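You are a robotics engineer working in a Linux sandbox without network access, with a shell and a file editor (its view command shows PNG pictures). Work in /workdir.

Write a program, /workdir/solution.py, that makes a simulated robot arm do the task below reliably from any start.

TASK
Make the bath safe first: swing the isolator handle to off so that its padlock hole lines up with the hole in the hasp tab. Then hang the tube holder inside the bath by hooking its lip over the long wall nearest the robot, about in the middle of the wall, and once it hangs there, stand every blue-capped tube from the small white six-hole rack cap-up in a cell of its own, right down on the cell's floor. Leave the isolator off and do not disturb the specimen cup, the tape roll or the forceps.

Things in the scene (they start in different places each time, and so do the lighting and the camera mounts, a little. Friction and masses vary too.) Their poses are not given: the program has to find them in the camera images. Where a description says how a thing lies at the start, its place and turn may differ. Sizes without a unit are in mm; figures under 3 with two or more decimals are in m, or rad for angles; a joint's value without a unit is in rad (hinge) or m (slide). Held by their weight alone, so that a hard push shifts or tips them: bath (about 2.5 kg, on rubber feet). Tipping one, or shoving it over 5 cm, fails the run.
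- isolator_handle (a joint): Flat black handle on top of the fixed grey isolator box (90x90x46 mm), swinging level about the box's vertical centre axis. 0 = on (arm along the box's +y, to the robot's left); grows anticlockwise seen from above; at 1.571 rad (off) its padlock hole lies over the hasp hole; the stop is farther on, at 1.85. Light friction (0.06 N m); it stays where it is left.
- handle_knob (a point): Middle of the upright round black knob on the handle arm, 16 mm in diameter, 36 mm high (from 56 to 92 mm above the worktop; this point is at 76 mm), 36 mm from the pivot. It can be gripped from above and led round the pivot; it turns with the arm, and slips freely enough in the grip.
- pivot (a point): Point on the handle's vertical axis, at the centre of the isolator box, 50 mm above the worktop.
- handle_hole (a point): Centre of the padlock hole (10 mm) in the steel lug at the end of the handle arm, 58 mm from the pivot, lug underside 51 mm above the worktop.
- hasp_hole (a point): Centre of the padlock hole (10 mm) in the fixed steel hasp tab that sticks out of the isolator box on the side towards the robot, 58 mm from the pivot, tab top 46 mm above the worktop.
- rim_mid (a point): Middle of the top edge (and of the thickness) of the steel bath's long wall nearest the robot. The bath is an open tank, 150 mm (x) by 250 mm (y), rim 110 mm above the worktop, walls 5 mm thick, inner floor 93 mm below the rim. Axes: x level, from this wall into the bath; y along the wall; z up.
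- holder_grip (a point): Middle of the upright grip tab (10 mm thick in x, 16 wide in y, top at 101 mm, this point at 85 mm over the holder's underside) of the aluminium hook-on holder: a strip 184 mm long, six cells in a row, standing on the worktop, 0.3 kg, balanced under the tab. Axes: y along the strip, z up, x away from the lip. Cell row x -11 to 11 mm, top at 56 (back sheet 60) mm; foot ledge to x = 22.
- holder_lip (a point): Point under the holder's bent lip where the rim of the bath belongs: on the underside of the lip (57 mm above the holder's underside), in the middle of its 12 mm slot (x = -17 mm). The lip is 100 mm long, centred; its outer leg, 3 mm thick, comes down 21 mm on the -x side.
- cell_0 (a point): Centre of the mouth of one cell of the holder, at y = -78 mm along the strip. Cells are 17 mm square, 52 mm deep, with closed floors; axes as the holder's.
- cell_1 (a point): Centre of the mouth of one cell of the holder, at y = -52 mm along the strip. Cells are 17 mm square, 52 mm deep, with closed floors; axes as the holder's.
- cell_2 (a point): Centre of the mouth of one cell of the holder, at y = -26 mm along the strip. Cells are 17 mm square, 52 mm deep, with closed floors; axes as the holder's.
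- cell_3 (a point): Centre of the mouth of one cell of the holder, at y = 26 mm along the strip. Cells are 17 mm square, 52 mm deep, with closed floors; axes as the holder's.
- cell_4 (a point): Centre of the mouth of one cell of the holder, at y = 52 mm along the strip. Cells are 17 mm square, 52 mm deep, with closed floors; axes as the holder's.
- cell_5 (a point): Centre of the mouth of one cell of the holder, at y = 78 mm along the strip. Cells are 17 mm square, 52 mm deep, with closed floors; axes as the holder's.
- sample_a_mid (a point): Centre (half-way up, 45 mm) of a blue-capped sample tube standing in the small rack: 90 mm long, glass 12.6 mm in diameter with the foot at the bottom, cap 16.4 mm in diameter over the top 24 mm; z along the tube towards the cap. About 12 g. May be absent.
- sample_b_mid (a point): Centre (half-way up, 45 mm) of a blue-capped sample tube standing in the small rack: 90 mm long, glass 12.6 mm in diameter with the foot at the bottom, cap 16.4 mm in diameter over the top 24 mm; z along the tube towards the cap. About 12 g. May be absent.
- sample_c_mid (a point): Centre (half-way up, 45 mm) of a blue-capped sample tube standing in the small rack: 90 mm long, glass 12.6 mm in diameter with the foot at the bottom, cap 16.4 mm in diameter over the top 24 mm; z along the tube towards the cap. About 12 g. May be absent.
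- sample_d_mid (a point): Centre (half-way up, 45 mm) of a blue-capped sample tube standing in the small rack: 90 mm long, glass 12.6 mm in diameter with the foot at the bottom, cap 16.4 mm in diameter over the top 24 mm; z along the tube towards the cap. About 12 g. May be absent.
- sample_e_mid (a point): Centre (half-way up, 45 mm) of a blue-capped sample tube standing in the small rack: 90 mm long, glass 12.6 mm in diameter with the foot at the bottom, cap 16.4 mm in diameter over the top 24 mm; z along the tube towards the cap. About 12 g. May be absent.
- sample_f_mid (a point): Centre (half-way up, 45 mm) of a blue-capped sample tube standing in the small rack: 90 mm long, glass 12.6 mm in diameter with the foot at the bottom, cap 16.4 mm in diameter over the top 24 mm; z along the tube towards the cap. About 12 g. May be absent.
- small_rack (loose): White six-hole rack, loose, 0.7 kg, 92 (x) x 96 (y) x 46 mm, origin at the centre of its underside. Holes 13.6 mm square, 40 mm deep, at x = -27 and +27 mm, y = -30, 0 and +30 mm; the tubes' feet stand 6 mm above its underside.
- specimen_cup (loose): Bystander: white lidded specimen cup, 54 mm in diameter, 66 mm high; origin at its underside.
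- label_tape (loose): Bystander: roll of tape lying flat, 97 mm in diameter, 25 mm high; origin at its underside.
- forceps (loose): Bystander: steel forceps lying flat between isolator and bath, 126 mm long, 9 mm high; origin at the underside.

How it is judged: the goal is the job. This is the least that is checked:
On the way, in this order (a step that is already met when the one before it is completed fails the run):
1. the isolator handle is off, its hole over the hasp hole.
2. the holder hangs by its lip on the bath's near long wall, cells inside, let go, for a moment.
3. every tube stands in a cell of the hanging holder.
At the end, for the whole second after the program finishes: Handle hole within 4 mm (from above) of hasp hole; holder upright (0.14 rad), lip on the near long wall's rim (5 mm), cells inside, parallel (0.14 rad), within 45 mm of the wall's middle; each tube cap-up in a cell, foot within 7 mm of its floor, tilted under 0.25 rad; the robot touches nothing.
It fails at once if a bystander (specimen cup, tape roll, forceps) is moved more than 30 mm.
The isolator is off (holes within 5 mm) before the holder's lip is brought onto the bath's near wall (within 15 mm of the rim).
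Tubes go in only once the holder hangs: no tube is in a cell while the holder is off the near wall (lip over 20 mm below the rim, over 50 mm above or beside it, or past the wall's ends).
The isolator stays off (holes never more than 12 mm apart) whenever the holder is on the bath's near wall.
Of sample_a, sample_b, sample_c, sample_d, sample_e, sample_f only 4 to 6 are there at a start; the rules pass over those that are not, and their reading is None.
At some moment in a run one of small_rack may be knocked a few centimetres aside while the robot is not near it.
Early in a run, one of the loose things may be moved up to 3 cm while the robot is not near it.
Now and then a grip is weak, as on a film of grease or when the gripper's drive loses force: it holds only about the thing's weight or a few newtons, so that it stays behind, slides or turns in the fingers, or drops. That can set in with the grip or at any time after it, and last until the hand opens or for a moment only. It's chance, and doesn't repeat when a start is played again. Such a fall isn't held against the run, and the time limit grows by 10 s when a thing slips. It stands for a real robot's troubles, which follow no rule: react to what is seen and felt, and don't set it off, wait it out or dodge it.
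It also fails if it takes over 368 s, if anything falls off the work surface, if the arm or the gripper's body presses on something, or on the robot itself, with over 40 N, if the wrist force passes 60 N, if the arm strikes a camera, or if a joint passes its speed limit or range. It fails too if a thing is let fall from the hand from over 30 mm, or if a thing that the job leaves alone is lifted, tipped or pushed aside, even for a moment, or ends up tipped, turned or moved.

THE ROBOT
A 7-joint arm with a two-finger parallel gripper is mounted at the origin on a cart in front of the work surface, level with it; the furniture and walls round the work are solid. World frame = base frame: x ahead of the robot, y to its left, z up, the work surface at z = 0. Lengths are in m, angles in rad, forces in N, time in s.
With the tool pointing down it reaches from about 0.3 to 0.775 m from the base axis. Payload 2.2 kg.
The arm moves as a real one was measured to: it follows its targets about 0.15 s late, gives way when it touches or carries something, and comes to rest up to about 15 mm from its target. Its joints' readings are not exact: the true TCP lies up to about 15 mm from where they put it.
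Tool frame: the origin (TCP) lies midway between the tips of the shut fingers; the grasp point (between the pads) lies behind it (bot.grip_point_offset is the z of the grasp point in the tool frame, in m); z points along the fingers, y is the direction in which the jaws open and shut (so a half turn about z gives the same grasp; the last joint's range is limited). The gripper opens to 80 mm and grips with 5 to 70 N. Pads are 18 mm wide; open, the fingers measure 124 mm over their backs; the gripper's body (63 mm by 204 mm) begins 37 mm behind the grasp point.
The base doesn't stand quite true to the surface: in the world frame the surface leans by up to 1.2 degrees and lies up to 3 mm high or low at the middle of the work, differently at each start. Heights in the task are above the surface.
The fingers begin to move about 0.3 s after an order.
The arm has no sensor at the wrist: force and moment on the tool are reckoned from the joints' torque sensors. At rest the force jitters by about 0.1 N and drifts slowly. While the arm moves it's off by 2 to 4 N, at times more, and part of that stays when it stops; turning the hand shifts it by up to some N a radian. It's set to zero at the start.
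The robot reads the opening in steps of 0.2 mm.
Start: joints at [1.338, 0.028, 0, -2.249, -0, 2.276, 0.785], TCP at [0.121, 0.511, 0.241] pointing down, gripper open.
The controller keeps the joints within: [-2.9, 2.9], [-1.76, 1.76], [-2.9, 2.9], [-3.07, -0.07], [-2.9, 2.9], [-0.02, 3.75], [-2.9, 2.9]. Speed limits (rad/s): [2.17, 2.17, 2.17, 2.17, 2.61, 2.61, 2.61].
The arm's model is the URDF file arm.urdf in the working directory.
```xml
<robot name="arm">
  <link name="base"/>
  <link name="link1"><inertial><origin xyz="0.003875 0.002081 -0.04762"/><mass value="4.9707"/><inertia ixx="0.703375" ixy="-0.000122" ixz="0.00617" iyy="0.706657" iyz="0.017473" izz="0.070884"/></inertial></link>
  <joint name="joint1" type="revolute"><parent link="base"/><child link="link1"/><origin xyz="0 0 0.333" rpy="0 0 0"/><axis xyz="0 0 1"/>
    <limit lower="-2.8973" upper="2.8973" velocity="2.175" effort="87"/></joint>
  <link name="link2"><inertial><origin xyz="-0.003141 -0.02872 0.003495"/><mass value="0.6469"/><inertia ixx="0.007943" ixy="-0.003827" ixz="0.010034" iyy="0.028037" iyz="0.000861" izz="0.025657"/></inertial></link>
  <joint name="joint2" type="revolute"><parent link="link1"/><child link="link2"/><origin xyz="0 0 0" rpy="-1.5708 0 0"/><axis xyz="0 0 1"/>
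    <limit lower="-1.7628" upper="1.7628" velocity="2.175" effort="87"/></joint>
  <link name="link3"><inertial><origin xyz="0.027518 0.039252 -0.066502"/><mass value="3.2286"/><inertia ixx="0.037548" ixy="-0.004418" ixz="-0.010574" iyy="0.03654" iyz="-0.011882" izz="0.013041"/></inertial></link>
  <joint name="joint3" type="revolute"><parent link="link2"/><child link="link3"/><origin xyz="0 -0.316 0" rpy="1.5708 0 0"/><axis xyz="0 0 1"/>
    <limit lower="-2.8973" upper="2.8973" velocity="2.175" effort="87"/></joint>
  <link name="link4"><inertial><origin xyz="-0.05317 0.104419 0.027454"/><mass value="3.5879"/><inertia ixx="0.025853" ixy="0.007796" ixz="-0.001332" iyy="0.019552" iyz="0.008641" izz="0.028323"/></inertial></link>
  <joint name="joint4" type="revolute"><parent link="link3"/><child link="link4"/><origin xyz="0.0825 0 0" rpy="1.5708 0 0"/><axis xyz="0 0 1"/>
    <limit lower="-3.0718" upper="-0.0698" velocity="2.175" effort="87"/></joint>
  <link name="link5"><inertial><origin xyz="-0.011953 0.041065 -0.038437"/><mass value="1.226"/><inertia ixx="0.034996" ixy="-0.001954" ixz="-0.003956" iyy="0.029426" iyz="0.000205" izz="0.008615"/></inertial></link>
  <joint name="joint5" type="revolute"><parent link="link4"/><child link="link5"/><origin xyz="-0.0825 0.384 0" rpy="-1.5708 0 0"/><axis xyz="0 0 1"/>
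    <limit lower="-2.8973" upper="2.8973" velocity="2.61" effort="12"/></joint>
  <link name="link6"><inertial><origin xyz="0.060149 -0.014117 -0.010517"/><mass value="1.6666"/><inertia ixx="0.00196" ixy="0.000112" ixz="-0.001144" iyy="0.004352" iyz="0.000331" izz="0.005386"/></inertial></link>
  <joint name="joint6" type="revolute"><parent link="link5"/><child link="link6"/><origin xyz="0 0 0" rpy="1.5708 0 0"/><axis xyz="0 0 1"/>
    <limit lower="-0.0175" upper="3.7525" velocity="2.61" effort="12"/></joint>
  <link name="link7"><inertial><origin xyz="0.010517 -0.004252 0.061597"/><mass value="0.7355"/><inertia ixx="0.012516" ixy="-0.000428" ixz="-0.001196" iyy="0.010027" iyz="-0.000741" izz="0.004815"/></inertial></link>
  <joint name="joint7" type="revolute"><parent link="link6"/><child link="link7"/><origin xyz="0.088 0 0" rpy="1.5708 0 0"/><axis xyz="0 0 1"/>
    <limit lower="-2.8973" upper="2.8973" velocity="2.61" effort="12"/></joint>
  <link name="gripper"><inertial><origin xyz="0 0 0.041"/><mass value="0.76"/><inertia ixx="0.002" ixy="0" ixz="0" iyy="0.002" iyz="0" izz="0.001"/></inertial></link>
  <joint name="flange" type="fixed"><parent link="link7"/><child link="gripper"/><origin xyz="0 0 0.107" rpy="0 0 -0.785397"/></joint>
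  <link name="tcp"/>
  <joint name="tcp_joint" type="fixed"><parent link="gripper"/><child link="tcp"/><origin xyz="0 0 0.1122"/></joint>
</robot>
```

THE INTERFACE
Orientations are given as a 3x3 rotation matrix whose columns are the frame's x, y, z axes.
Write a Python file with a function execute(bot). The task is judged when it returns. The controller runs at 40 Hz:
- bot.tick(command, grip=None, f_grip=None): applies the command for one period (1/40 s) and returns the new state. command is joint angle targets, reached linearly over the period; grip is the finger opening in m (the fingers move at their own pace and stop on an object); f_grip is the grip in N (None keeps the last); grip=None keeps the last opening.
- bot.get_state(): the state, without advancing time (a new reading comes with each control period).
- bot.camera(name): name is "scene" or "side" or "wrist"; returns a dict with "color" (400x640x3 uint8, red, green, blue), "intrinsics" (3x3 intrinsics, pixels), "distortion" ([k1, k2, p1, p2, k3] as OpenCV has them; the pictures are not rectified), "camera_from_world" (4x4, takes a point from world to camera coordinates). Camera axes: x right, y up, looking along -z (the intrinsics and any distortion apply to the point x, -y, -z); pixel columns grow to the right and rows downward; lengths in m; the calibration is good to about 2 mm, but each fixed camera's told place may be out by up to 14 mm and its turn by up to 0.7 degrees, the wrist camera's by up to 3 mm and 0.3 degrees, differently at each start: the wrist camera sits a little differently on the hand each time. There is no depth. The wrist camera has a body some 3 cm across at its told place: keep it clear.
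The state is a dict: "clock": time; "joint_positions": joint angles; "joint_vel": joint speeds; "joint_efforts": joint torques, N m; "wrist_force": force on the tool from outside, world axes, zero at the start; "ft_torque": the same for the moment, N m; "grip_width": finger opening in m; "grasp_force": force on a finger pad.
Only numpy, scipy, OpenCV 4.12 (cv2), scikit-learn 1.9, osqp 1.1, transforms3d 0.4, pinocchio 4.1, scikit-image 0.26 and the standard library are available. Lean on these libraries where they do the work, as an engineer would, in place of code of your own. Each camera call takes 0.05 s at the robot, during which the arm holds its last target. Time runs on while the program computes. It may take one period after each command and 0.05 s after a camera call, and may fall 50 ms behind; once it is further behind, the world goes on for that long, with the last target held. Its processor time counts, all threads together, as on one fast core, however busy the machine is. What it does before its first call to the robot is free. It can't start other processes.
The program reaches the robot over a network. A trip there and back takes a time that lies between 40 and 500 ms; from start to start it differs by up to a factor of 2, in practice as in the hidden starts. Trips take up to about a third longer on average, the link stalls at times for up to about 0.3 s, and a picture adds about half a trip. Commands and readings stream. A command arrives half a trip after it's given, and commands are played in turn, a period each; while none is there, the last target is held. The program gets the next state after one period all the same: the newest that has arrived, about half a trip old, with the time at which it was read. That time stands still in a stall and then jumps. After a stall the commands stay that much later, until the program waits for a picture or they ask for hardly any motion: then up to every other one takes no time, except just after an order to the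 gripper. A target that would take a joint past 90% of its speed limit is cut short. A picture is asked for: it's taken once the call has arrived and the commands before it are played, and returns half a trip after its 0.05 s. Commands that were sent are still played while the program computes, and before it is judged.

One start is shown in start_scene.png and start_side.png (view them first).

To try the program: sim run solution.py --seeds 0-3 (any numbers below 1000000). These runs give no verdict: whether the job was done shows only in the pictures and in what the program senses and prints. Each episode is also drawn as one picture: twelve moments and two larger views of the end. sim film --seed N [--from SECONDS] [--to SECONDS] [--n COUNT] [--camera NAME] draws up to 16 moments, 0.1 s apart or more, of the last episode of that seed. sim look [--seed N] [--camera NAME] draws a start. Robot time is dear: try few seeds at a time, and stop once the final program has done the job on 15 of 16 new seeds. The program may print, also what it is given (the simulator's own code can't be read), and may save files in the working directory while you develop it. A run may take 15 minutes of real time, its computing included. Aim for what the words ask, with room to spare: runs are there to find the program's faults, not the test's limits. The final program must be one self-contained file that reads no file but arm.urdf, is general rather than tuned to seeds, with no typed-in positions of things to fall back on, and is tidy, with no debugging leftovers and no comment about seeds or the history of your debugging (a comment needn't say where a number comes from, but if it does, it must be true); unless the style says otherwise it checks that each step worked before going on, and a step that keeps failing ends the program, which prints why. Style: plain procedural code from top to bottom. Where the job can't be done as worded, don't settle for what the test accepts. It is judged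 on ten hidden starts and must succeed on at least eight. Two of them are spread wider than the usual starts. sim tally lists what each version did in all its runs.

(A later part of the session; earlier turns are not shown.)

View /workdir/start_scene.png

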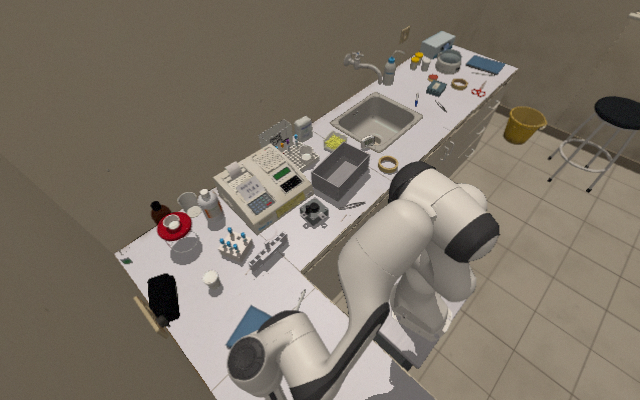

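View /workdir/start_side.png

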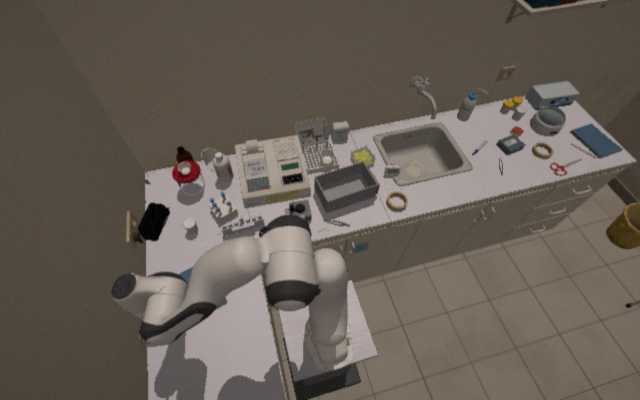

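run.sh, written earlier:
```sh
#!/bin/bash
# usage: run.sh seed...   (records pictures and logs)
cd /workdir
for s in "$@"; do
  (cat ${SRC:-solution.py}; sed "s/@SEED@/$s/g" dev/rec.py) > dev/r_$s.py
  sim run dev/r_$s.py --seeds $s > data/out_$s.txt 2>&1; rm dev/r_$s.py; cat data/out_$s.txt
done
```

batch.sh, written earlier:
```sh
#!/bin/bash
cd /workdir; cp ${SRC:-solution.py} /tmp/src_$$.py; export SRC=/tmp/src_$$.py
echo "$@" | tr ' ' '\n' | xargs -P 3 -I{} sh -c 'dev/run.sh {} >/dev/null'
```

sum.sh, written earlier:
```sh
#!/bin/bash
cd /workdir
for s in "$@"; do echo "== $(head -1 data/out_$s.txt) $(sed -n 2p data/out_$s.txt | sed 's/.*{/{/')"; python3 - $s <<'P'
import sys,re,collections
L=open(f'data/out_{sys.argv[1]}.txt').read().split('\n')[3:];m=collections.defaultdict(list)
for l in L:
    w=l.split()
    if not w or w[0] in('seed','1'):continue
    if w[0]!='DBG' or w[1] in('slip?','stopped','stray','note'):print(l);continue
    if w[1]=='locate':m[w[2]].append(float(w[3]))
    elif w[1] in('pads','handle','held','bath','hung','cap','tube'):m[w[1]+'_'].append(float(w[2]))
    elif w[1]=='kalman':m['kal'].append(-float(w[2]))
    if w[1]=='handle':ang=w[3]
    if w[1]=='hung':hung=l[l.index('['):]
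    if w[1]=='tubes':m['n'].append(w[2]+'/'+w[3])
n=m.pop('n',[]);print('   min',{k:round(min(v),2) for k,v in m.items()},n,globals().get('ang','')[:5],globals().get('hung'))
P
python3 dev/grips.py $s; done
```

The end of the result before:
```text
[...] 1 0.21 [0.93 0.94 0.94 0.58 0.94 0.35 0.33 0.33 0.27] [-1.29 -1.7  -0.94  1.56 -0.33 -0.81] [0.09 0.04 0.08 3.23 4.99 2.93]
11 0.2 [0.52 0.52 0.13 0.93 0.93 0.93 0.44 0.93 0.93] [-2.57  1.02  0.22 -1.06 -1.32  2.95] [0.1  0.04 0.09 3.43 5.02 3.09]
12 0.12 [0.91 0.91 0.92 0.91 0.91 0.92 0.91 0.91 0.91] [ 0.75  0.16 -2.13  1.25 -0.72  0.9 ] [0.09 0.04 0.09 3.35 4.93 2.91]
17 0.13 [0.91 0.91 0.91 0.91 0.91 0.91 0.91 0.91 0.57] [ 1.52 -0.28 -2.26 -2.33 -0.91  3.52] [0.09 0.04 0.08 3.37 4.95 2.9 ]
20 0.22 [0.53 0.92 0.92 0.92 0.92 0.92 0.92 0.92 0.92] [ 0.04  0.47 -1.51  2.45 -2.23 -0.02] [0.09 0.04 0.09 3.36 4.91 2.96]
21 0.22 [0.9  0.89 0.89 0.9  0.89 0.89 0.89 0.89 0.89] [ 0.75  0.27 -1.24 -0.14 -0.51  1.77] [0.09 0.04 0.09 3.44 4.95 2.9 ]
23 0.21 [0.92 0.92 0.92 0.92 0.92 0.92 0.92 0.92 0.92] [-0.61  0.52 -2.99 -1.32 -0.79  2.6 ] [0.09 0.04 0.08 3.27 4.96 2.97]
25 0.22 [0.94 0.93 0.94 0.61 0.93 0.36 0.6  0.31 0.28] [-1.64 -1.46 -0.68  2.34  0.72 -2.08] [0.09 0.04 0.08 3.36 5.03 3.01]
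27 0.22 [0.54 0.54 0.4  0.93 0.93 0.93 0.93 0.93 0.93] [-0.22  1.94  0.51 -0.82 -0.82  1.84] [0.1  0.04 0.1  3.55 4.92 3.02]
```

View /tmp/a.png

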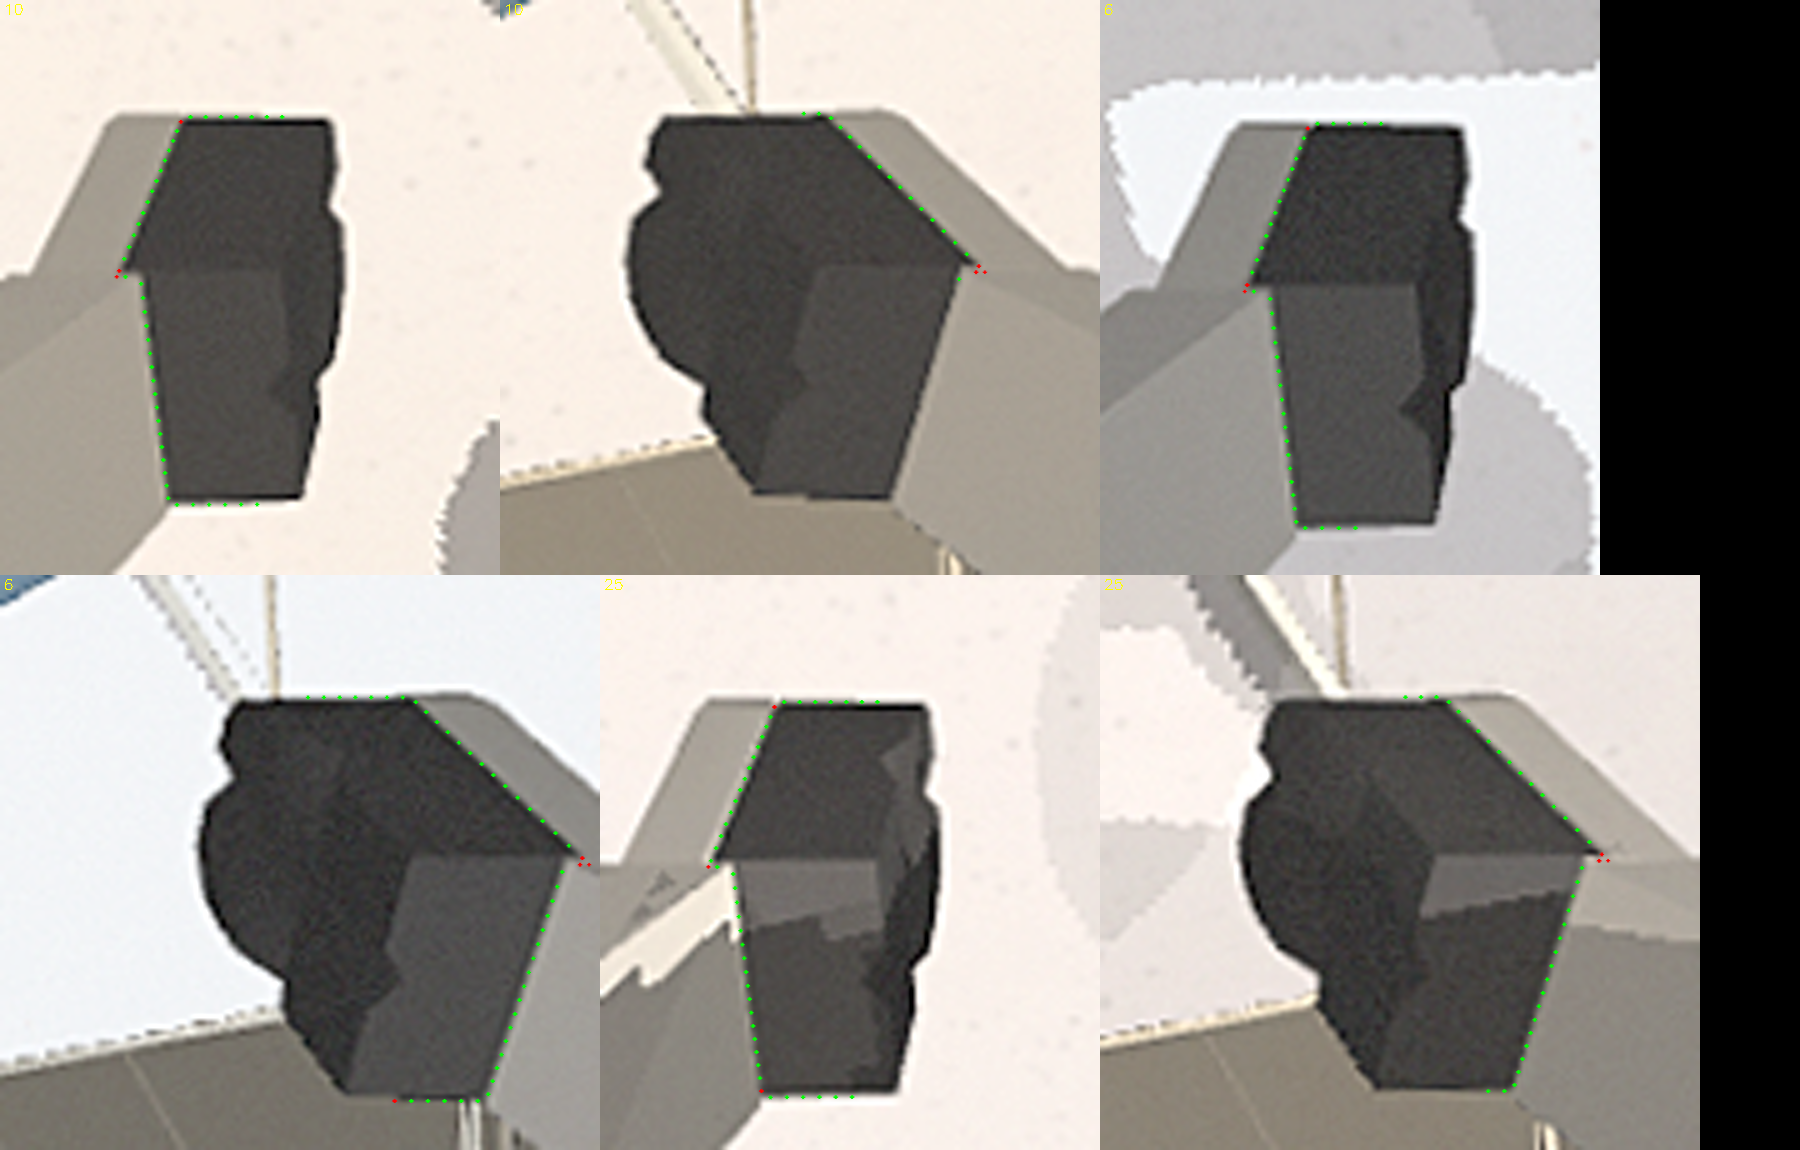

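```bash
cd /workdir && PYTHONPATH=dev python3 - <<'E'
from ed import *
rep('''    view.finger = [box(-10, 10, -1, 2.6, -21, -1, **BLACK)]''','''    view.finger = [box(-10, 10, -9, 2, -21, -1, **BLACK)]      # hides the pads' uneven inner sides''')
rep('''side * (half + 2.5)''','''side * (half - 3)''')
rep('''    found = fit(view, pads, view.tool, np.array([3 * MM] * 3 + [0.006] * 3), reach=14, channel="all")
''','''    spread = np.array([3 * MM] * 3 + [0.006] * 3)
    found = best_of(fit(view, pads, view.tool @ frame(0, y * MM, z * MM), spread, reach=9, channel="all")
                    for y in (-2, 0, 2) for z in (-3.5, -1, 1.5))
''')
rep('''    if found.score > 0.5:
        seen = inv(view.camera)''','''    if found.score > 0.7:
        seen = inv(view.camera)''')
rep('''CAP_LEVEL = 87 * MM
''','''CAP_LEVEL = 87 * MM
CAMERA_DOWN = 0.35      # the hand's tilt at which the camera looks straight down
''')
rep('hand((x, y, height), 0, 0.35)','hand((x, y, height), 0, CAMERA_DOWN)')
rep('''        place = r.places["isolator"]
        travel(r, place @ hand((-0.03, 0, 0.16), turn) @ frame(*-r.mount[:2, 3]), 0.19)
''','''        travel(r, r.places["isolator"] @ hand((-0.025, 0, 0.26), turn, CAMERA_DOWN) @ frame(*-r.mount[:3, 3]), 0.15)
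''')
between('def swing_handle','# ---------------------------------------------------------------- the holder','''def swing_handle(r, start, end):
    """Lead the knob round the pivot between two angles, the hand turning with it. Returns whether that went through."""
    def at(angle):
        return r.places["isolator"] @ frame(yaw=angle) @ hand((0, 36 * MM, 75 * MM), np.pi / 2 - 0.4)

    tick(r, grip=34 * MM)
    go(r, raised(at(start), 55 * MM))
    locate(r, look(r), "isolator", 0.01, 0.05)
    arrive(r, raised(at(start), 25 * MM))
    swung = (move(r, at(start), speed=0.06, limit=8) and take_hold(r, 16 * MM, 20)
             and move(r, *map(at, np.linspace(start, end, 16)[1:]), speed=0.025, limit=15, free=False))
    if swung:
        trim(r, at(end), free=False)
    let_go(r, 34 * MM, 0.055)
    locate(r, look(r), "isolator", 0.01, 0.05)
    return swung


def switch_off(r, within=1.5 * MM):
    """Swing the handle until the two padlock holes are seen to lie `within` each other."""
    overshoot, swung = 0.0, False
    for swings_left in range(5, -1, -1):
        angle = read_isolator(r)
        if abs(angle - OFF) * 58 * MM < within:
            return
        if swung and abs(angle - OFF) < 0.12:
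            overshoot += 0.7 * (angle - OFF)
        swung = swings_left and swing_handle(r, angle - overshoot, OFF - overshoot)
    raise Failed("the isolator's handle will not go to off")


''')
rep('''def read_isolator(r):''','''OFF = np.pi / 2


def read_isolator(r):''')
save()
E
sed -n 655,712p solution.py; cat dev/batch.sh dev/sum.sh; dev/batch.sh 6 10 26 >/dev/null; for s in 6 10 26; do cat data/out_$s.txt; done
```

```text
    raise Failed(f"the {name} is no longer to be seen where it was")


# ---------------------------------------------------------------- the isolator

OFF = np.pi / 2


def read_isolator(r):
    """The handle's angle, seen from straight above."""
    for turn in (1.3, 0.3, 2.0):
        travel(r, r.places["isolator"] @ hand((-0.025, 0, 0.26), turn, CAMERA_DOWN) @ frame(*-r.mount[:3, 3]), 0.15)
        view = look(r)
        if not locate(r, view, "isolator", 0.02, 0.1):
            continue
        place, spread = r.places["isolator"], np.array([0.2 * MM] * 3 + [1e-3, 1e-3, 0.2])
        found = best_of(fit(view, HANDLE, place @ frame(yaw=angle), spread, [(ISOLATOR, place)])
                        for angle in np.arange(-0.2, 1.95, 0.12))
        print("DBG handle", found.score, yaw_of(inv(place) @ found.pose), r.state["clock"])
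        if found.score > 0.5:
            return yaw_of(inv(place) @ found.pose)
    raise Failed("the isolator's handle cannot be made out")


def swing_handle(r, start, end):
    """Lead the knob round the pivot between two angles, the hand turning with it. Returns whether that went through."""
    def at(angle):
        return r.places["isolator"] @ frame(yaw=angle) @ hand((0, 36 * MM, 75 * MM), np.pi / 2 - 0.4)

    tick(r, grip=34 * MM)
    go(r, raised(at(start), 55 * MM))
    locate(r, look(r), "isolator", 0.01, 0.05)
    arrive(r, raised(at(start), 25 * MM))
    swung = (move(r, at(start), speed=0.06, limit=8) and take_hold(r, 16 * MM, 20)
             and move(r, *map(at, np.linspace(start, end, 16)[1:]), speed=0.025, limit=15, free=False))
    if swung:
        trim(r, at(end), free=False)
    let_go(r, 34 * MM, 0.055)
    locate(r, look(r), "isolator", 0.01, 0.05)
    return swung


def switch_off(r, within=1.5 * MM):
    """Swing the handle until the two padlock holes are seen to lie `within` each other."""
    overshoot, swung = 0.0, False
    for swings_left in range(5, -1, -1):
        angle = read_isolator(r)
        if abs(angle - OFF) * 58 * MM < within:
            return
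        if swung and abs(angle - OFF) < 0.12:
            overshoot += 0.7 * (angle - OFF)
        swung = swings_left and swing_handle(r, angle - overshoot, OFF - overshoot)
    raise Failed("the isolator's handle will not go to off")


# ---------------------------------------------------------------- the holder

LIP = np.array([-17, 0, 57]) * MM
#!/bin/bash
cd /workdir; cp ${SRC:-solution.py} /tmp/src_$$.py; export SRC=/tmp/src_$$.py
echo "$@" | tr ' ' '\n' | xargs -P 3 -I{} sh -c 'dev/run.sh {} >/dev/null'
#!/bin/bash
cd /workdir
for s in "$@"; do echo "== $(head -1 data/out_$s.txt) $(sed -n 2p data/out_$s.txt | sed 's/.*{/{/')"; python3 - $s <<'P'
import sys,re,collections
L=open(f'data/out_{sys.argv[1]}.txt').read().split('\n')[3:];m=collections.defaultdict(list)
for l in L:
    w=l.split()
    if not w or w[0] in('seed','1'):continue
    if w[0]!='DBG' or w[1] in('slip?','stopped','stray','note'):print(l);continue
    if w[1]=='locate':m[w[2]].append(float(w[3]))
    elif w[1] in('pads','handle','held','bath','hung','cap','tube'):m[w[1]+'_'].append(float(w[2]))
    elif w[1]=='kalman':m['kal'].append(-float(w[2]))
    if w[1]=='handle':ang=w[3]
    if w[1]=='hung':hung=l[l.index('['):]
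    if w[1]=='tubes':m['n'].append(w[2]+'/'+w[3])
n=m.pop('n',[]);print('   min',{k:round(min(v),2) for k,v in m.items()},n,globals().get('ang','')[:5],globals().get('hung'))
P
python3 dev/grips.py $s; done
seed 6: ran (201.08 s, 5.76 s of it while the program computed)
  peaks (forces smoothed over 0.04 s; joint_speed as a share of its limit): {'wrist_N': 4.49, 'joint_speed': 0.59}
  printed:
    DBG pads 0.92666095 [-0.11  1.26 -2.58  1.87 -1.38  0.62]
    DBG kalman 2.1
    DBG survey isolator 0.55 0.82 [0.48 0.01 0.01]
    DBG kalman 0.8
    DBG survey bath 0.83 0.93 [ 0.52 -0.29  0.01]
    DBG kalman 5.0
    DBG survey holder 0.47 0.78 [0.43 0.24 0.01]
    DBG kalman 2.7
    DBG note cluster 6 [0.62 0.3 ]
    DBG locate isolator 0.8694322 [ -4.82   2.46   0.24  -3.02  -0.73 -13.35]
    DBG kalman 0.3
    DBG handle 0.7459321 0.23980725518654858 12.8583
    DBG locate isolator 0.7744809 [  1.18  -2.53  -0.46 -14.07  -3.93  -4.33]
    DBG kalman 10.3
    DBG hold 0.01551 20.001254081726074
    DBG locate isolator 0.71138287 [ 0.29  0.71  0.35  1.91 -4.68  2.37]
    DBG kalman 1.4
    DBG locate isolator 0.88912034 [-0.38  0.14  0.22  0.69  2.74  1.31]
    DBG kalman 0.8
    DBG handle 0.73972815 1.5597586466518651 28.3417
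    DBG locate bath 0.97851545 [ 3.61  2.86 -0.44  1.18  1.56  2.9 ]
    DBG kalman 1.3
    DBG locate holder 0.82119155 [-4.2   6.68  0.16  0.46  8.5   4.03]
    DBG kalman 4.0
    DBG locate holder 0.80211586 [ 0.1   0.13  0.25  2.26 -1.04  1.11]
    DBG kalman 0.5
    DBG hold 0.009635 60.00049531459808
    DBG held 0.72706586 [ 0.09 -0.32  0.85 -6.23  0.18 -1.66]
    DBG held 0.7633644 [ 0.26  0.57 -0.92  8.52 -1.37  1.97]
    DBG bath 0.95388925 [-1.32 -1.63 -0.02  0.13 -3.32 -4.14]
    DBG held 0.79120076 [ -0.22  -0.74   0.97 -13.1    0.63  -1.93]
    DBG bath 0.9015967 [-0.02  0.04 -0.15  0.88 -3.29  0.02]
    DBG held 0.7044337 [  0.35  -0.98   0.71 -16.49  -6.62  -1.34]
    DBG down [ -2.28  -1.36   1.97 -17.84  -7.73  -1.54]
    DBG bath 0.88356245 [-0.2   0.06 -0.01  0.48 -1.73 -0.81]
    DBG hung 0.9336705 [  3.51  -0.6   -0.09  -1.19 128.02  -0.58]
    DBG caps [0.83 0.74 0.71 0.68 0.62 0.69]
    DBG tubes 6 0
    DBG cap 0.7505181 [ 0.94 -0.56 -0.13] 0.7999999999999996
    DBG hold 0.015745 24.996737837791443
    DBG tube 0.65056473 [ 1.23 -0.12  1.19  1.69 -9.68  0.  ] 24.997088313102722
    DBG tube 0.705958 [ 0.16  0.21  0.07  1.98 -0.08 -0.  ] 24.997011423110962
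    DBG bath 0.9714295 [-0.26 -0.05 -0.24 -0.25 -2.41 -0.19]
    DBG hung 0.8811092 [  3.54  -0.49   0.1   -0.52 124.2   -1.5 ]
    DBG inserted [ 0.02  0.21  2.13  1.59 -1.47  0.42] 73.9083
    DBG bath 0.92823654 [ 0.31  0.05 -0.05  0.5  -1.6   0.38]
    DBG hung 0.93151397 [  3.48  -0.64  -0.16   0.19 126.02   0.48]
    DBG cells [  4.22 -81.25]
    DBG caps [0.88 0.7  0.86 0.77 0.58]
    DBG tubes 5 1
    DBG cap 0.78612447 [-0.52 -1.25 -0.11] 0.7999999999999996
    DBG hold 0.015745 24.997621178627014
    DBG tube 0.669782 [  1.35  -0.2    1.09   0.97 -10.51  -0.  ] 24.99793767929077
    DBG tube 0.7172221 [ 0.19  0.13  0.06  1.34 -0.81 -0.  ] 24.998072683811188
    DBG bath 0.9556339 [-0.2  -0.06 -0.3   0.23 -2.57 -0.13]
    DBG hung 0.8519456 [  3.52  -0.47   0.16  -0.09 124.53  -1.44]
    DBG inserted [ 0.23  0.22  2.3   1.44 -1.18  0.37] 96.9667
    DBG bath 0.92749804 [ 0.2   0.06 -0.1   0.2  -1.73 -0.14]
    DBG hung 0.9327257 [  3.48  -0.62  -0.08  -0.64 129.89   0.29]
    DBG cells [  4.92 -81.25] [  4.38 -55.24]
    DBG caps [0.74 0.87 0.75 0.69]
    DBG tubes 4 2
    DBG cap 0.8083272 [ 0.43  0.2  -0.21] 0.8999999999999997
    DBG hold 0.015745 24.99897301197052
    DBG tube 0.66293585 [ 1.19 -0.25  1.05  1.11 -9.67  0.  ] 24.99911069869995
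    DBG tube 0.6842982 [ 0.14  0.14 -0.04  1.41 -1.29 -0.  ] 24.99934494495392
    DBG bath 0.9617184 [-0.2  -0.13 -0.22  0.3  -2.98  0.35]
    DBG hung 0.905034 [  3.54  -0.44  -0.04  -0.02 123.36  -0.94]
    DBG inserted [ 0.2   0.27  2.21  1.98 -1.27  0.28] 120.075
    DBG bath 0.93781507 [ 0.17  0.1   0.01  0.05 -1.77 -0.31]
    DBG hung 0.92730236 [  3.48  -0.58  -0.18   0.12 127.69  -0.  ]
    DBG cells [  4.14 -81.25] [  4.52 -54.18] [  3.92 -27.17]
    DBG caps [0.87 0.76 0.59]
    DBG tubes 3 3
    DBG cap 0.7443084 [-0.58  0.3  -0.2 ] 0.2999999999999998
    DBG hold 0.015745 24.986165463924408
    DBG tube 0.699166 [ 0.96  0.14  1.01  2.53 -7.09 -0.  ] 24.985538721084595
    DBG tube 0.72355896 [ 0.24  0.21  0.23  2.22  1.52 -0.  ] 24.9853777885437
    DBG bath 0.9379053 [ 0.08  0.17 -0.19 -0.31 -2.61  0.12]
    DBG hung 0.8260187 [  3.49  -0.4    0.48   1.52 123.33  -0.19]
    DBG inserted [ 0.16  0.11  2.3   0.98 -0.99  1.4 ] 142.6667
    DBG bath 0.92646515 [-0.07 -0.13 -0.03  0.01 -1.72 -0.11]
    DBG hung 0.9096374 [  3.5   -0.64  -0.06  -0.76 133.46   0.66]
    DBG cells [  4.59 -81.27] [  4.   -54.26] [  4.46 -28.19] [ 4.27 25.9 ]
    DBG caps [0.76 0.61]
    DBG tubes 2 4
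    DBG cap 0.70100033 [-0.37 -1.07 -0.12] 0.7999999999999996
    DBG hold 0.015745 24.99946564435959
    DBG tube 0.6745734 [ 1.2  -0.12  1.11  0.75 -7.92 -0.  ] 24.99958723783493
    DBG tube 0.7765651 [ 0.12  0.14  0.1   1.5  -0.37 -0.  ] 24.999519288539886
    DBG bath 0.9522698 [ 0.13  0.34 -0.12 -0.41 -2.41 -0.06]
    DBG hung 0.8190812 [  3.66  -0.76  -0.01  -2.1  122.95   2.26]
    DBG inserted [ 0.17  0.27  2.41  1.55 -0.6   0.54] 165.0167
    DBG bath 0.93238497 [-0.12 -0.34 -0.02  0.2  -1.64  0.22]
    DBG hung 0.91710335 [  3.43  -0.61  -0.1   -0.36 127.47  -0.65]
    DBG cells [  4.19 -81.29] [  4.62 -55.21] [  3.94 -27.2 ] [ 4.75 25.94] [ 4.19 51.96]
    DBG caps [0.76]
    DBG tubes 1 5
    DBG cap 0.8438309 [-0.54  0.61 -0.26] 0.2999999999999998
    DBG hold 0.015745 24.971867501735687
    DBG tube 0.6910367 [ 0.99  0.23  1.04  2.58 -7.95 -0.  ] 24.969652891159058
    DBG tube 0.7971703 [ 0.17 -0.22  0.08 -1.28 -1.   -0.  ] 4.355606585741043
    DBG bath 0.9450945 [ 0.39 -0.08 -0.19 -0.25 -1.66  0.53]
    DBG hung 0.847215 [  3.78  -0.06   0.24   0.69 120.58   4.69]
    DBG inserted [ 0.06  0.2   2.4   0.97 -0.69  1.5 ] 187.475
    DBG bath 0.90974385 [-0.39  0.1  -0.06  0.06 -1.79 -0.62]
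    DBG hung 0.9135302 [  3.49  -0.68  -0.17  -0.89 127.91   0.12]
    DBG cells [  4.1  -81.34] [  4.55 -55.26] [  4.93 -28.19] [ 4.57 78.98] [ 4.18 51.9 ] [ 4.72 25.89]
    DBG caps []
    DBG tubes 0 6
    DBG locate isolator 0.88925683 [-0.56 -0.85  0.05  1.06  0.74 -6.35]
    DBG kalman 0.6
    DBG handle 0.6997645 1.5590857027302871 199.3083
    Done: the isolator is off, the holder hangs in the bath, and its cells hold all 6 tubes.
seed 6 drawn, picture: /workdir/pics/film_28_6.png
1 run
seed 10: ran (156.24 s, 4.93 s of it while the program computed)
  peaks (forces smoothed over 0.04 s; joint_speed as a share of its limit): {'wrist_N': 3.78, 'joint_speed': 0.6}
  printed:
    DBG pads 0.9279315 [-2.11 -1.51  0.94  1.79 -1.37 -1.24]
    DBG kalman 2.1
    DBG survey isolator 0.59 0.9 [0.46 0.09 0.01]
    DBG kalman 0.5
    DBG survey bath 0.83 0.93 [ 0.58 -0.28  0.  ]
    DBG kalman 4.7
    DBG survey holder 0.47 0.72 [0.49 0.3  0.01]
    DBG kalman 1.5
    DBG note cluster 4 [0.62 0.32]
    DBG locate isolator 0.91725975 [ -1.87   5.46   0.37  -2.7   -2.35 -10.28]
    DBG kalman 0.4
    DBG handle 0.8718896 0.14931680086294746 12.8417
    DBG locate isolator 0.7267791 [ 0.81 -1.44  0.11 -9.78  1.83 -2.31]
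    DBG kalman 3.7
    DBG hold 0.01551 20.00019907951355
    DBG locate isolator 0.7049616 [ 0.13  0.01 -0.03  0.36 -3.02 -1.32]
    DBG kalman 0.5
    DBG locate isolator 0.8663815 [-0.2   0.26  0.17  1.28  0.42  2.47]
    DBG kalman 0.5
    DBG handle 0.6977373 1.562869331318312 27.1667
    DBG locate bath 0.8991236 [ 4.32 -0.76 -0.56 -5.97  0.62 -9.13]
    DBG kalman 5.4
    DBG locate holder 0.79752713 [-2.44  6.74  0.34  2.71  9.91  0.87]
    DBG kalman 5.1
    DBG locate holder 0.7955217 [ 0.3  -0.13  0.24  0.76 -3.05  0.53]
    DBG kalman 0.4
    DBG hold 0.009635 59.99683678150177
    DBG held 0.7382455 [ 0.   -0.49 -1.92 -2.07  0.54  0.85]
    DBG held 0.8015707 [ 0.33  0.2  -0.1   0.56 -4.96 -0.5 ]
    DBG bath 0.9389466 [-1.2  -2.43 -0.07  1.82 -2.39 -2.71]
    DBG held 0.77128655 [ 0.08 -0.57  0.59 -9.58 -1.78 -0.48]
    DBG bath 0.94321 [-0.19  0.05 -0.24  1.22 -3.51 -1.08]
    DBG held 0.725252 [-0.2  -0.08 -0.1   0.06  3.07  0.31]
    DBG down [-2.85 -0.4   1.39 -1.12  1.97  0.08]
    DBG bath 0.9267125 [-0.01  0.13  0.19  0.83 -1.86  0.97]
    DBG hung 0.88854945 [  3.63  -0.25   0.43  -0.85 136.49  -0.14]
    DBG caps [0.84 0.75 0.61 0.62]
    DBG tubes 4 0
    DBG cap 0.7421687 [-0.16  0.17 -0.26] 0.2999999999999998
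    DBG hold 0.015745 24.997330605983734
    DBG tube 0.738192 [ 0.45  0.27  0.76  2.46 -0.68 -0.  ] 24.997440576553345
    DBG tube 0.72930664 [ 0.1   0.16  0.14  1.22  2.28 -0.  ] 24.997424483299255
    DBG bath 0.86834246 [-0.31 -0.31 -0.16  0.83 -2.04 -0.7 ]
    DBG hung 0.8671386 [  3.19  -0.01   0.97   0.14 129.26   4.04]
    DBG inserted [ 0.29  0.01  2.08  0.39 -2.28  3.65] 71.6083
    DBG bath 0.92239624 [ 0.32  0.28  0.14  0.66 -1.97  0.68]
    DBG hung 0.8790949 [  3.54  -0.28   0.23   0.21 127.7   -0.48]
    DBG cells [  4.08 -79.63]
    DBG caps [0.6  0.79 0.78]
    DBG tubes 3 1
    DBG cap 0.6882028 [-0.44 -1.08 -0.27] 0.2999999999999998
    DBG hold 0.015745 24.99208688735962
    DBG tube 0.7758865 [ 0.54  0.34  0.74  2.39 -2.07 -0.  ] 24.992572367191315
    DBG tube 0.82789683 [ 0.15  0.16  0.17  1.34  1.5  -0.  ] 24.99249905347824
    DBG bath 0.8952369 [-0.27 -0.15 -0.24  0.44 -2.57 -0.71]
    DBG hung 0.8668298 [  3.41  -0.1    0.72   2.01 124.93   0.83]
    DBG inserted [ 0.08  0.16  2.27  0.61 -1.38  3.41] 94.4417
    DBG bath 0.92936516 [ 0.28  0.26  0.12  0.65 -1.95  0.63]
    DBG hung 0.86266506 [  3.56  -0.35   0.31   0.14 133.42   0.  ]
    DBG cells [  3.57 -79.64] [  4.24 -54.15]
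    DBG caps [0.56 0.56]
    DBG tubes 2 2
    DBG cap 0.75813156 [-0.78 -0.27 -0.33] -0.30000000000000004
    DBG hold 0.015745 24.983920454978943
    DBG tube 0.7313837 [ 0.63  0.31  0.79  2.69 -3.58 -0.  ] 24.982215464115143
    DBG tube 0.7476895 [-0.4  -0.16 -0.37 -0.67  5.   -0.  ] 1.3891051523387432
    DBG bath 0.90679556 [-0.2  -0.41 -0.29  0.85 -2.93  0.22]
    DBG hung 0.86326456 [  3.48  -0.01   0.57   1.4  123.24   0.05]
    DBG inserted [ 0.4  -0.05  2.39 -0.48 -1.97  2.19] 118.65
    DBG bath 0.9199681 [ 0.18  0.32  0.2   1.02 -1.79  0.04]
    DBG hung 0.86590755 [  3.6   -0.25   0.32   0.22 134.21   0.02]
    DBG cells [  3.48 -79.63] [  4.16 -54.15] [  3.51 -26.86]
    DBG caps [0.74]
    DBG tubes 1 3
    DBG cap 0.8177338 [-0.15  0.34 -0.51] 0.2999999999999998
    DBG hold 0.015745 24.987451136112213
    DBG tube 0.68258303 [ 0.8   0.19  0.87  2.06 -5.38 -0.  ] 24.98787224292755
    DBG tube 0.7388991 [ 0.16  0.2   0.23  1.25  0.81 -0.  ] 24.987775683403015
    DBG bath 0.92208976 [ 0.03 -0.05 -0.21  0.36 -2.56 -0.27]
    DBG hung 0.7769746 [  3.76  -0.23   0.13   0.8  122.85   4.21]
    DBG inserted [ 0.31  0.09  2.41  0.42 -1.28  3.35] 142.0
    DBG bath 0.9238564 [-0.04  0.04  0.17  0.87 -1.89  0.23]
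    DBG hung 0.8574838 [  3.54  -0.28   0.21   0.13 132.71  -0.29]
    DBG cells [  4.78 -80.45] [  3.65 -26.86] [  4.3  -54.15] [ 3.66 25.91]
    DBG caps []
    DBG tubes 0 4
    DBG locate isolator 0.8713886 [-1.56  0.57 -0.04 -1.05 -0.05 -3.28]
    DBG kalman 0.1
    DBG handle 0.7066692 1.5614852570274658 154.5417
    Done: the isolator is off, the holder hangs in the bath, and its cells hold all 4 tubes.
seed 10 drawn, picture: /workdir/pics/film_26_10.png
1 run
seed 26: ran (154.61 s, 4.63 s of it while the program computed)
  peaks (forces smoothed over 0.04 s; joint_speed as a share of its limit): {'wrist_N': 3.47, 'joint_speed': 0.6}
  printed:
    DBG pads 0.9355367 [-2.51 -0.21 -1.31  0.74 -1.29  3.61]
    DBG kalman 2.4
    DBG survey isolator 0.57 0.85 [ 0.46  0.11 -0.  ]
    DBG kalman 0.6
    DBG survey bath 0.83 0.93 [ 0.53 -0.31  0.01]
    DBG kalman 1.2
    DBG survey holder 0.5 0.65 [0.47 0.32 0.  ]
    DBG kalman 0.7
    DBG note cluster 4 [0.62 0.29]
    DBG locate isolator 0.8731281 [-1.63  2.38  0.53 -3.33 -3.14 -3.86]
    DBG kalman 1.2
    DBG handle 0.77321285 0.19394759277780016 12.5583
    DBG locate isolator 0.7407112 [ 1.5  -0.78  0.33 -9.6  -2.61 -0.58]
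    DBG kalman 5.1
    DBG hold 0.01551 20.001857578754425
    DBG locate isolator 0.7392046 [ 0.32 -0.05  0.13  1.65 -3.96 -1.6 ]
    DBG kalman 1.3
    DBG locate isolator 0.9023695 [-0.47  0.28  0.2   2.47  2.76  2.88]
    DBG kalman 0.9
    DBG handle 0.5694494 1.5630327140928122 26.6833
    DBG locate bath 0.97242606 [  3.93   0.89  -0.63  -0.78   3.16 -10.13]
    DBG kalman 2.6
    DBG locate holder 0.7909583 [-0.87  7.19  0.28  3.35  5.27 -4.73]
    DBG kalman 1.7
    DBG locate holder 0.8052356 [-0.01 -0.11  0.02 -1.1  -0.17  1.05]
    DBG kalman 0.3
    DBG hold 0.009635 59.997968673706055
    DBG held 0.7829781 [-0.43  0.4   0.    5.51  2.75 -2.4 ]
    DBG held 0.8106842 [ 0.15  0.28  0.21  1.85 -1.39  2.53]
    DBG bath 0.93862647 [-1.16 -1.19 -0.13  0.56 -2.69 -2.16]
    DBG held 0.86921865 [-0.03 -0.5   0.25 -7.34 -0.12 -1.07]
    DBG bath 0.8992741 [-0.03  0.07 -0.36  0.96 -2.63 -0.26]
    DBG held 0.7909245 [ 0.16 -0.41  0.13 -6.9  -2.89 -0.65]
    DBG down [-2.72 -0.65  0.76 -7.51 -3.43 -0.92]
    DBG bath 0.897543 [-0.15  0.02  0.04 -0.12 -1.28  0.09]
    DBG hung 0.9072663 [  3.56  -0.38   0.02  -0.69 130.32   0.73]
    DBG caps [0.84 0.71 0.76 0.58]
    DBG tubes 4 0
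    DBG cap 0.8351658 [-1.    0.14 -0.45] 0.2999999999999998
    DBG hold 0.015745 24.99937891960144
    DBG tube 0.7138568 [ 0.82  0.01  0.83  1.27 -5.24 -0.  ] 24.999380707740784
    DBG tube 0.780801 [ 0.15  0.13  0.11  1.62  1.84 -0.  ] 24.999502301216125
    DBG bath 0.97054493 [-0.16 -0.3  -0.43 -0.24 -1.42  0.15]
    DBG hung 0.89619493 [  3.5    0.03   0.09  -1.31 125.65  -1.33]
    DBG inserted [ 0.23  0.28  2.11  1.06 -1.73  1.1 ] 72.425
    DBG bath 0.93564874 [ 0.15  0.28  0.04  0.02 -1.35  0.15]
    DBG hung 0.91987574 [  3.56  -0.41  -0.08   0.18 128.54  -0.09]
    DBG cells [  4.5  -81.12]
    DBG caps [0.68 0.72 0.78]
    DBG tubes 3 1
    DBG cap 0.8335042 [-0.98 -0.78 -0.37] 0.2999999999999998
    DBG hold 0.015745 24.99980628490448
    DBG tube 0.68890315 [ 0.81 -0.15  0.72  0.96 -6.91 -0.  ] 24.999739229679108
    DBG tube 0.7063393 [ 0.16  0.09  0.01  0.76 -0.8  -0.  ] 24.999721348285675
    DBG bath 0.9627659 [-0.14 -0.59 -0.43  0.27 -2.02  0.03]
    DBG hung 0.89075893 [  3.53   0.33   0.16  -0.03 124.89  -0.88]
    DBG inserted [ 0.15  0.26  2.26  1.02 -1.6   1.37] 95.2417
    DBG bath 0.94800574 [ 0.15  0.57  0.03  0.13 -1.23 -0.09]
    DBG hung 0.88082176 [  3.57  -0.32   0.04   0.05 131.04   0.9 ]
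    DBG cells [  4.22 -81.14] [  4.19 -53.97]
    DBG caps [0.73 0.76]
    DBG tubes 2 2
    DBG cap 0.85894775 [ 0.63 -0.06 -0.45] 1.3999999999999997
    DBG hold 0.015745 24.9956676363945
    DBG slip? 0.5683325 0.61140156
    DBG tube 0.5683325 [ 0.99  0.09  0.84  1.47 -5.88 -0.  ] 24.996070861816406
    DBG tube 0.6615778 [ 0.14  0.13  0.16  1.87  1.08 -0.  ] 24.995949268341064
    DBG bath 0.9643724 [-0.14 -0.56 -0.39  0.2  -2.33 -0.23]
    DBG hung 0.9068088 [  3.55   0.32   0.13   0.03 124.98  -0.73]
    DBG inserted [ 0.15  0.28  2.21  1.85 -1.33  0.4 ] 119.5167
    DBG bath 0.9509774 [ 0.12  0.62  0.04  0.04 -1.36  0.2 ]
    DBG hung 0.8431026 [  3.52  -0.39   0.1   -0.39 129.42  -0.45]
    DBG cells [  4.46 -81.16] [  4.39 -54.  ] [  4.21 -27.82]
    DBG caps [0.69]
    DBG tubes 1 3
    DBG cap 0.73539686 [-0.81 -0.42 -0.4 ] 0.2999999999999998
    DBG hold 0.015745 24.996503591537476
    DBG tube 0.7076233 [ 0.71  0.04  0.79  1.96 -4.16 -0.  ] 24.99662607908249
    DBG tube 0.6959804 [ 0.16  0.19  0.16  1.21  1.35 -0.  ] 24.996398091316223
    DBG bath 0.96686536 [-0.05  0.09 -0.27 -0.23 -2.41 -0.82]
    DBG hung 0.8545503 [  3.57  -0.11   0.63   4.19 126.14  -1.08]
    DBG inserted [ 0.06  0.29  2.21  1.09 -1.58  2.87] 141.6083
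    DBG bath 0.9478612 [ 0.06 -0.09  0.04 -0.   -1.28  0.78]
    DBG hung 0.91769487 [  3.53  -0.43  -0.1    0.54 129.68  -0.03]
    DBG cells [  4.41 -81.09] [  4.25 -54.92] [  4.19 -27.75] [ 5.05 26.47]
    DBG caps []
    DBG tubes 0 4
    DBG locate isolator 0.89505005 [-0.71  0.39 -0.05  0.4   1.21 -4.43]
    DBG kalman 0.2
    DBG handle 0.5669012 1.5627736705551334 152.8833
    Done: the isolator is off, the holder hangs in the bath, and its cells hold all 4 tubes.
seed 26 drawn, picture: /workdir/pics/film_27_26.png
1 run
```

```bash
cd /workdir && PYTHONPATH=dev python3 - <<'E'
from ed import *
rep('''        if found.score > 0.5:
            return yaw_of''','''        if found.score > 0.4:
            return yaw_of''')
rep('''        move(r, at(depth), speed=0.04, limit=4.5, free=False)
''','''        # The holder leans into the bath; a tube set against that side of its cell leans least.
        move(r, at(0.025), frame(*r.hung[:3, 0] * 1.7 * MM) @ at(depth), speed=0.04, limit=4.5, free=False)
''')
save()
E
(DROPS="'t3':3.6" dev/run.sh 26 >/dev/null & DROPS="'t4':3.3" dev/run.sh 10 > /dev/null & DROPS="'t1':3.5" dev/run.sh 17 >/dev/null; wait); dev/sum.sh 26 10 17; grep cells data/out_{26,10,17}.txt
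```

```text
== seed 26: ran (226.17 s, 7.11 s of it while the program computed) {'wrist_N': 3.47, 'joint_speed': 0.6}
    DBG note cluster 4 [0.62 0.29]
    DBG stray [0.42 0.03] [423.72  31.61  10.94] 0.56854934 [423.97  31.3   10.86] [-0.84 -0.55  0.03]
    DBG stray try 0.8 [ 1.24 -0.05  0.03]
    DBG stray [ 0.44 -0.01] [439.74 -12.79   8.  ] 0.5941652 [440.91 -12.24   8.38] [-0.88 -0.47  0.01]
    DBG stray try 0.4 [ 1.75  0.01 -0.02]
    DBG slip? 0.5180785 0.5569593
    DBG slip? 0.5503953 0.5367236
    Done: the isolator is off, the holder hangs in the bath, and its cells hold all 4 tubes.
   min {'pads_': 0.94, 'kal': -5.0, 'isolator': 0.72, 'handle_': 0.54, 'bath': 0.97, 'holder': 0.8, 'held_': 0.8, 'bath_': 0.9, 'hung_': 0.84, 'cap_': 0.61, 'tube_': 0.52} ['4/0', '3/1', '2/2', '1/2', '0/3', '0/3', '0/4'] 1.562 [  3.49  -0.29   0.01   0.59 128.13   0.74]
26 18s:F20.0-20.0/w15.5-15.5 38s:F60.0-60.0/w9.6-9.6 62s:F25.0-25.0/w15.7-15.7 86s:F25.0-25.0/w15.7-15.7 110s:F25.0-25.0/w15.7-15.7 128s:F25.0-25.0/w15.7-15.7 169s:F22.1-24.9/w24.9-25.4 197s:F25.0-25.0/w15.7-15.7
== seed 10: ran (187.27 s, 4.87 s of it while the program computed) {'wrist_N': 3.77, 'joint_speed': 0.58}
    DBG note cluster 4 [0.62 0.32]
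    Done: the isolator is off, the holder hangs in the bath, and its cells hold all 4 tubes.
   min {'pads_': 0.93, 'kal': -5.4, 'isolator': 0.7, 'handle_': 0.71, 'bath': 0.93, 'holder': 0.77, 'held_': 0.74, 'bath_': 0.9, 'hung_': 0.81, 'cap_': 0.73, 'tube_': 0.72} ['4/0', '3/1', '2/2', '2/2', '2/2', '1/3', '0/4'] 1.562 [  3.53  -0.29   0.28   0.96 131.02  -0.38]
10 19s:F20.0-20.0/w15.5-15.5 38s:F60.0-60.0/w9.6-9.6 61s:F25.0-25.0/w15.7-15.7 84s:F25.0-25.0/w15.7-15.7 108s:F0.0-0.6/w0.5-16.4 119s:F25.0-25.0/w15.7-15.7 138s:F25.0-25.0/w15.7-15.7 162s:F25.0-25.0/w15.7-15.7
== seed 17: ran (235.32 s, 5.15 s of it while the program computed) {'wrist_N': 3.44, 'joint_speed': 0.59}
    DBG note cluster 6 [0.62 0.3 ]
    DBG stray [0.45 0.34] [454.54 336.14   7.94] 0.43382108 [456.16 335.79   8.04] [-0.99  0.14  0.02]
    Stopped: a tube has fallen where it cannot be picked up.
   min {'pads_': 0.91, 'kal': -8.5, 'isolator': 0.69, 'handle_': 0.75, 'bath': 0.97, 'holder': 0.79, 'held_': 0.74, 'bath_': 0.87, 'hung_': 0.72, 'cap_': 0.76, 'tube_': 0.6} ['6/0', '4/0', '4/1', '3/2', '2/3', '1/4', '0/5'] 1.560 [  3.53  -0.5    0.15  -0.18 135.1    0.11]
17 19s:F20.0-20.0/w15.5-15.5 39s:F60.0-60.0/w9.6-9.6 65s:F25.0-25.0/w15.7-15.7 86s:F25.0-25.0/w15.7-15.7 114s:F25.0-25.0/w15.7-15.7 142s:F25.0-25.0/w15.7-15.7 171s:F25.0-25.0/w15.7-15.7 197s:F25.0-25.0/w15.7-15.7
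data/out_26.txt:    DBG cells [  3.5  -80.99]
data/out_26.txt:    DBG cells [  3.29 -81.03] [  3.14 -54.86]
data/out_26.txt:    DBG cells [  3.56 -80.99] [  3.38 -54.81]
data/out_26.txt:    DBG cells [  3.56 -80.99] [  3.39 -54.82] [  3.33 -27.65]
data/out_26.txt:    DBG cells [  3.5  -80.98] [  3.31 -27.64] [  3.35 -54.81] [ 3.92 78.92]
data/out_26.txt:    Done: the isolator is off, the holder hangs in the bath, and its cells hold all 4 tubes.
data/out_10.txt:    DBG cells [  2.82 -79.75]
data/out_10.txt:    DBG cells [  2.71 -80.81] [  3.19 -54.34]
data/out_10.txt:    DBG cells [  2.71 -79.82] [  3.35 -54.33]
data/out_10.txt:    DBG cells [  2.51 -79.82] [  3.16 -54.33] [  2.49 -27.05]
data/out_10.txt:    DBG cells [  2.85 -79.73] [  3.5  -54.24] [  2.83 -26.96] [ 2.82 25.82]
data/out_10.txt:    Done: the isolator is off, the holder hangs in the bath, and its cells hold all 4 tubes.
data/out_17.txt:    DBG cells
data/out_17.txt:    DBG cells [  3.53 -81.24]
data/out_17.txt:    DBG cells [  3.45 -81.28] [  3.64 -54.2 ]
data/out_17.txt:    DBG cells [  3.49 -81.25] [  3.68 -54.18] [  2.88 -27.17]
data/out_17.txt:    DBG cells [  3.58 -81.23] [  2.8  -54.22] [  3.   -27.15] [ 3.48 26.  ]
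data/out_17.txt:    DBG cells [  4.06 -81.17] [  3.28 -54.16] [  3.55 -28.09] [ 2.96 25.99] [ 3.23 52.07]
```

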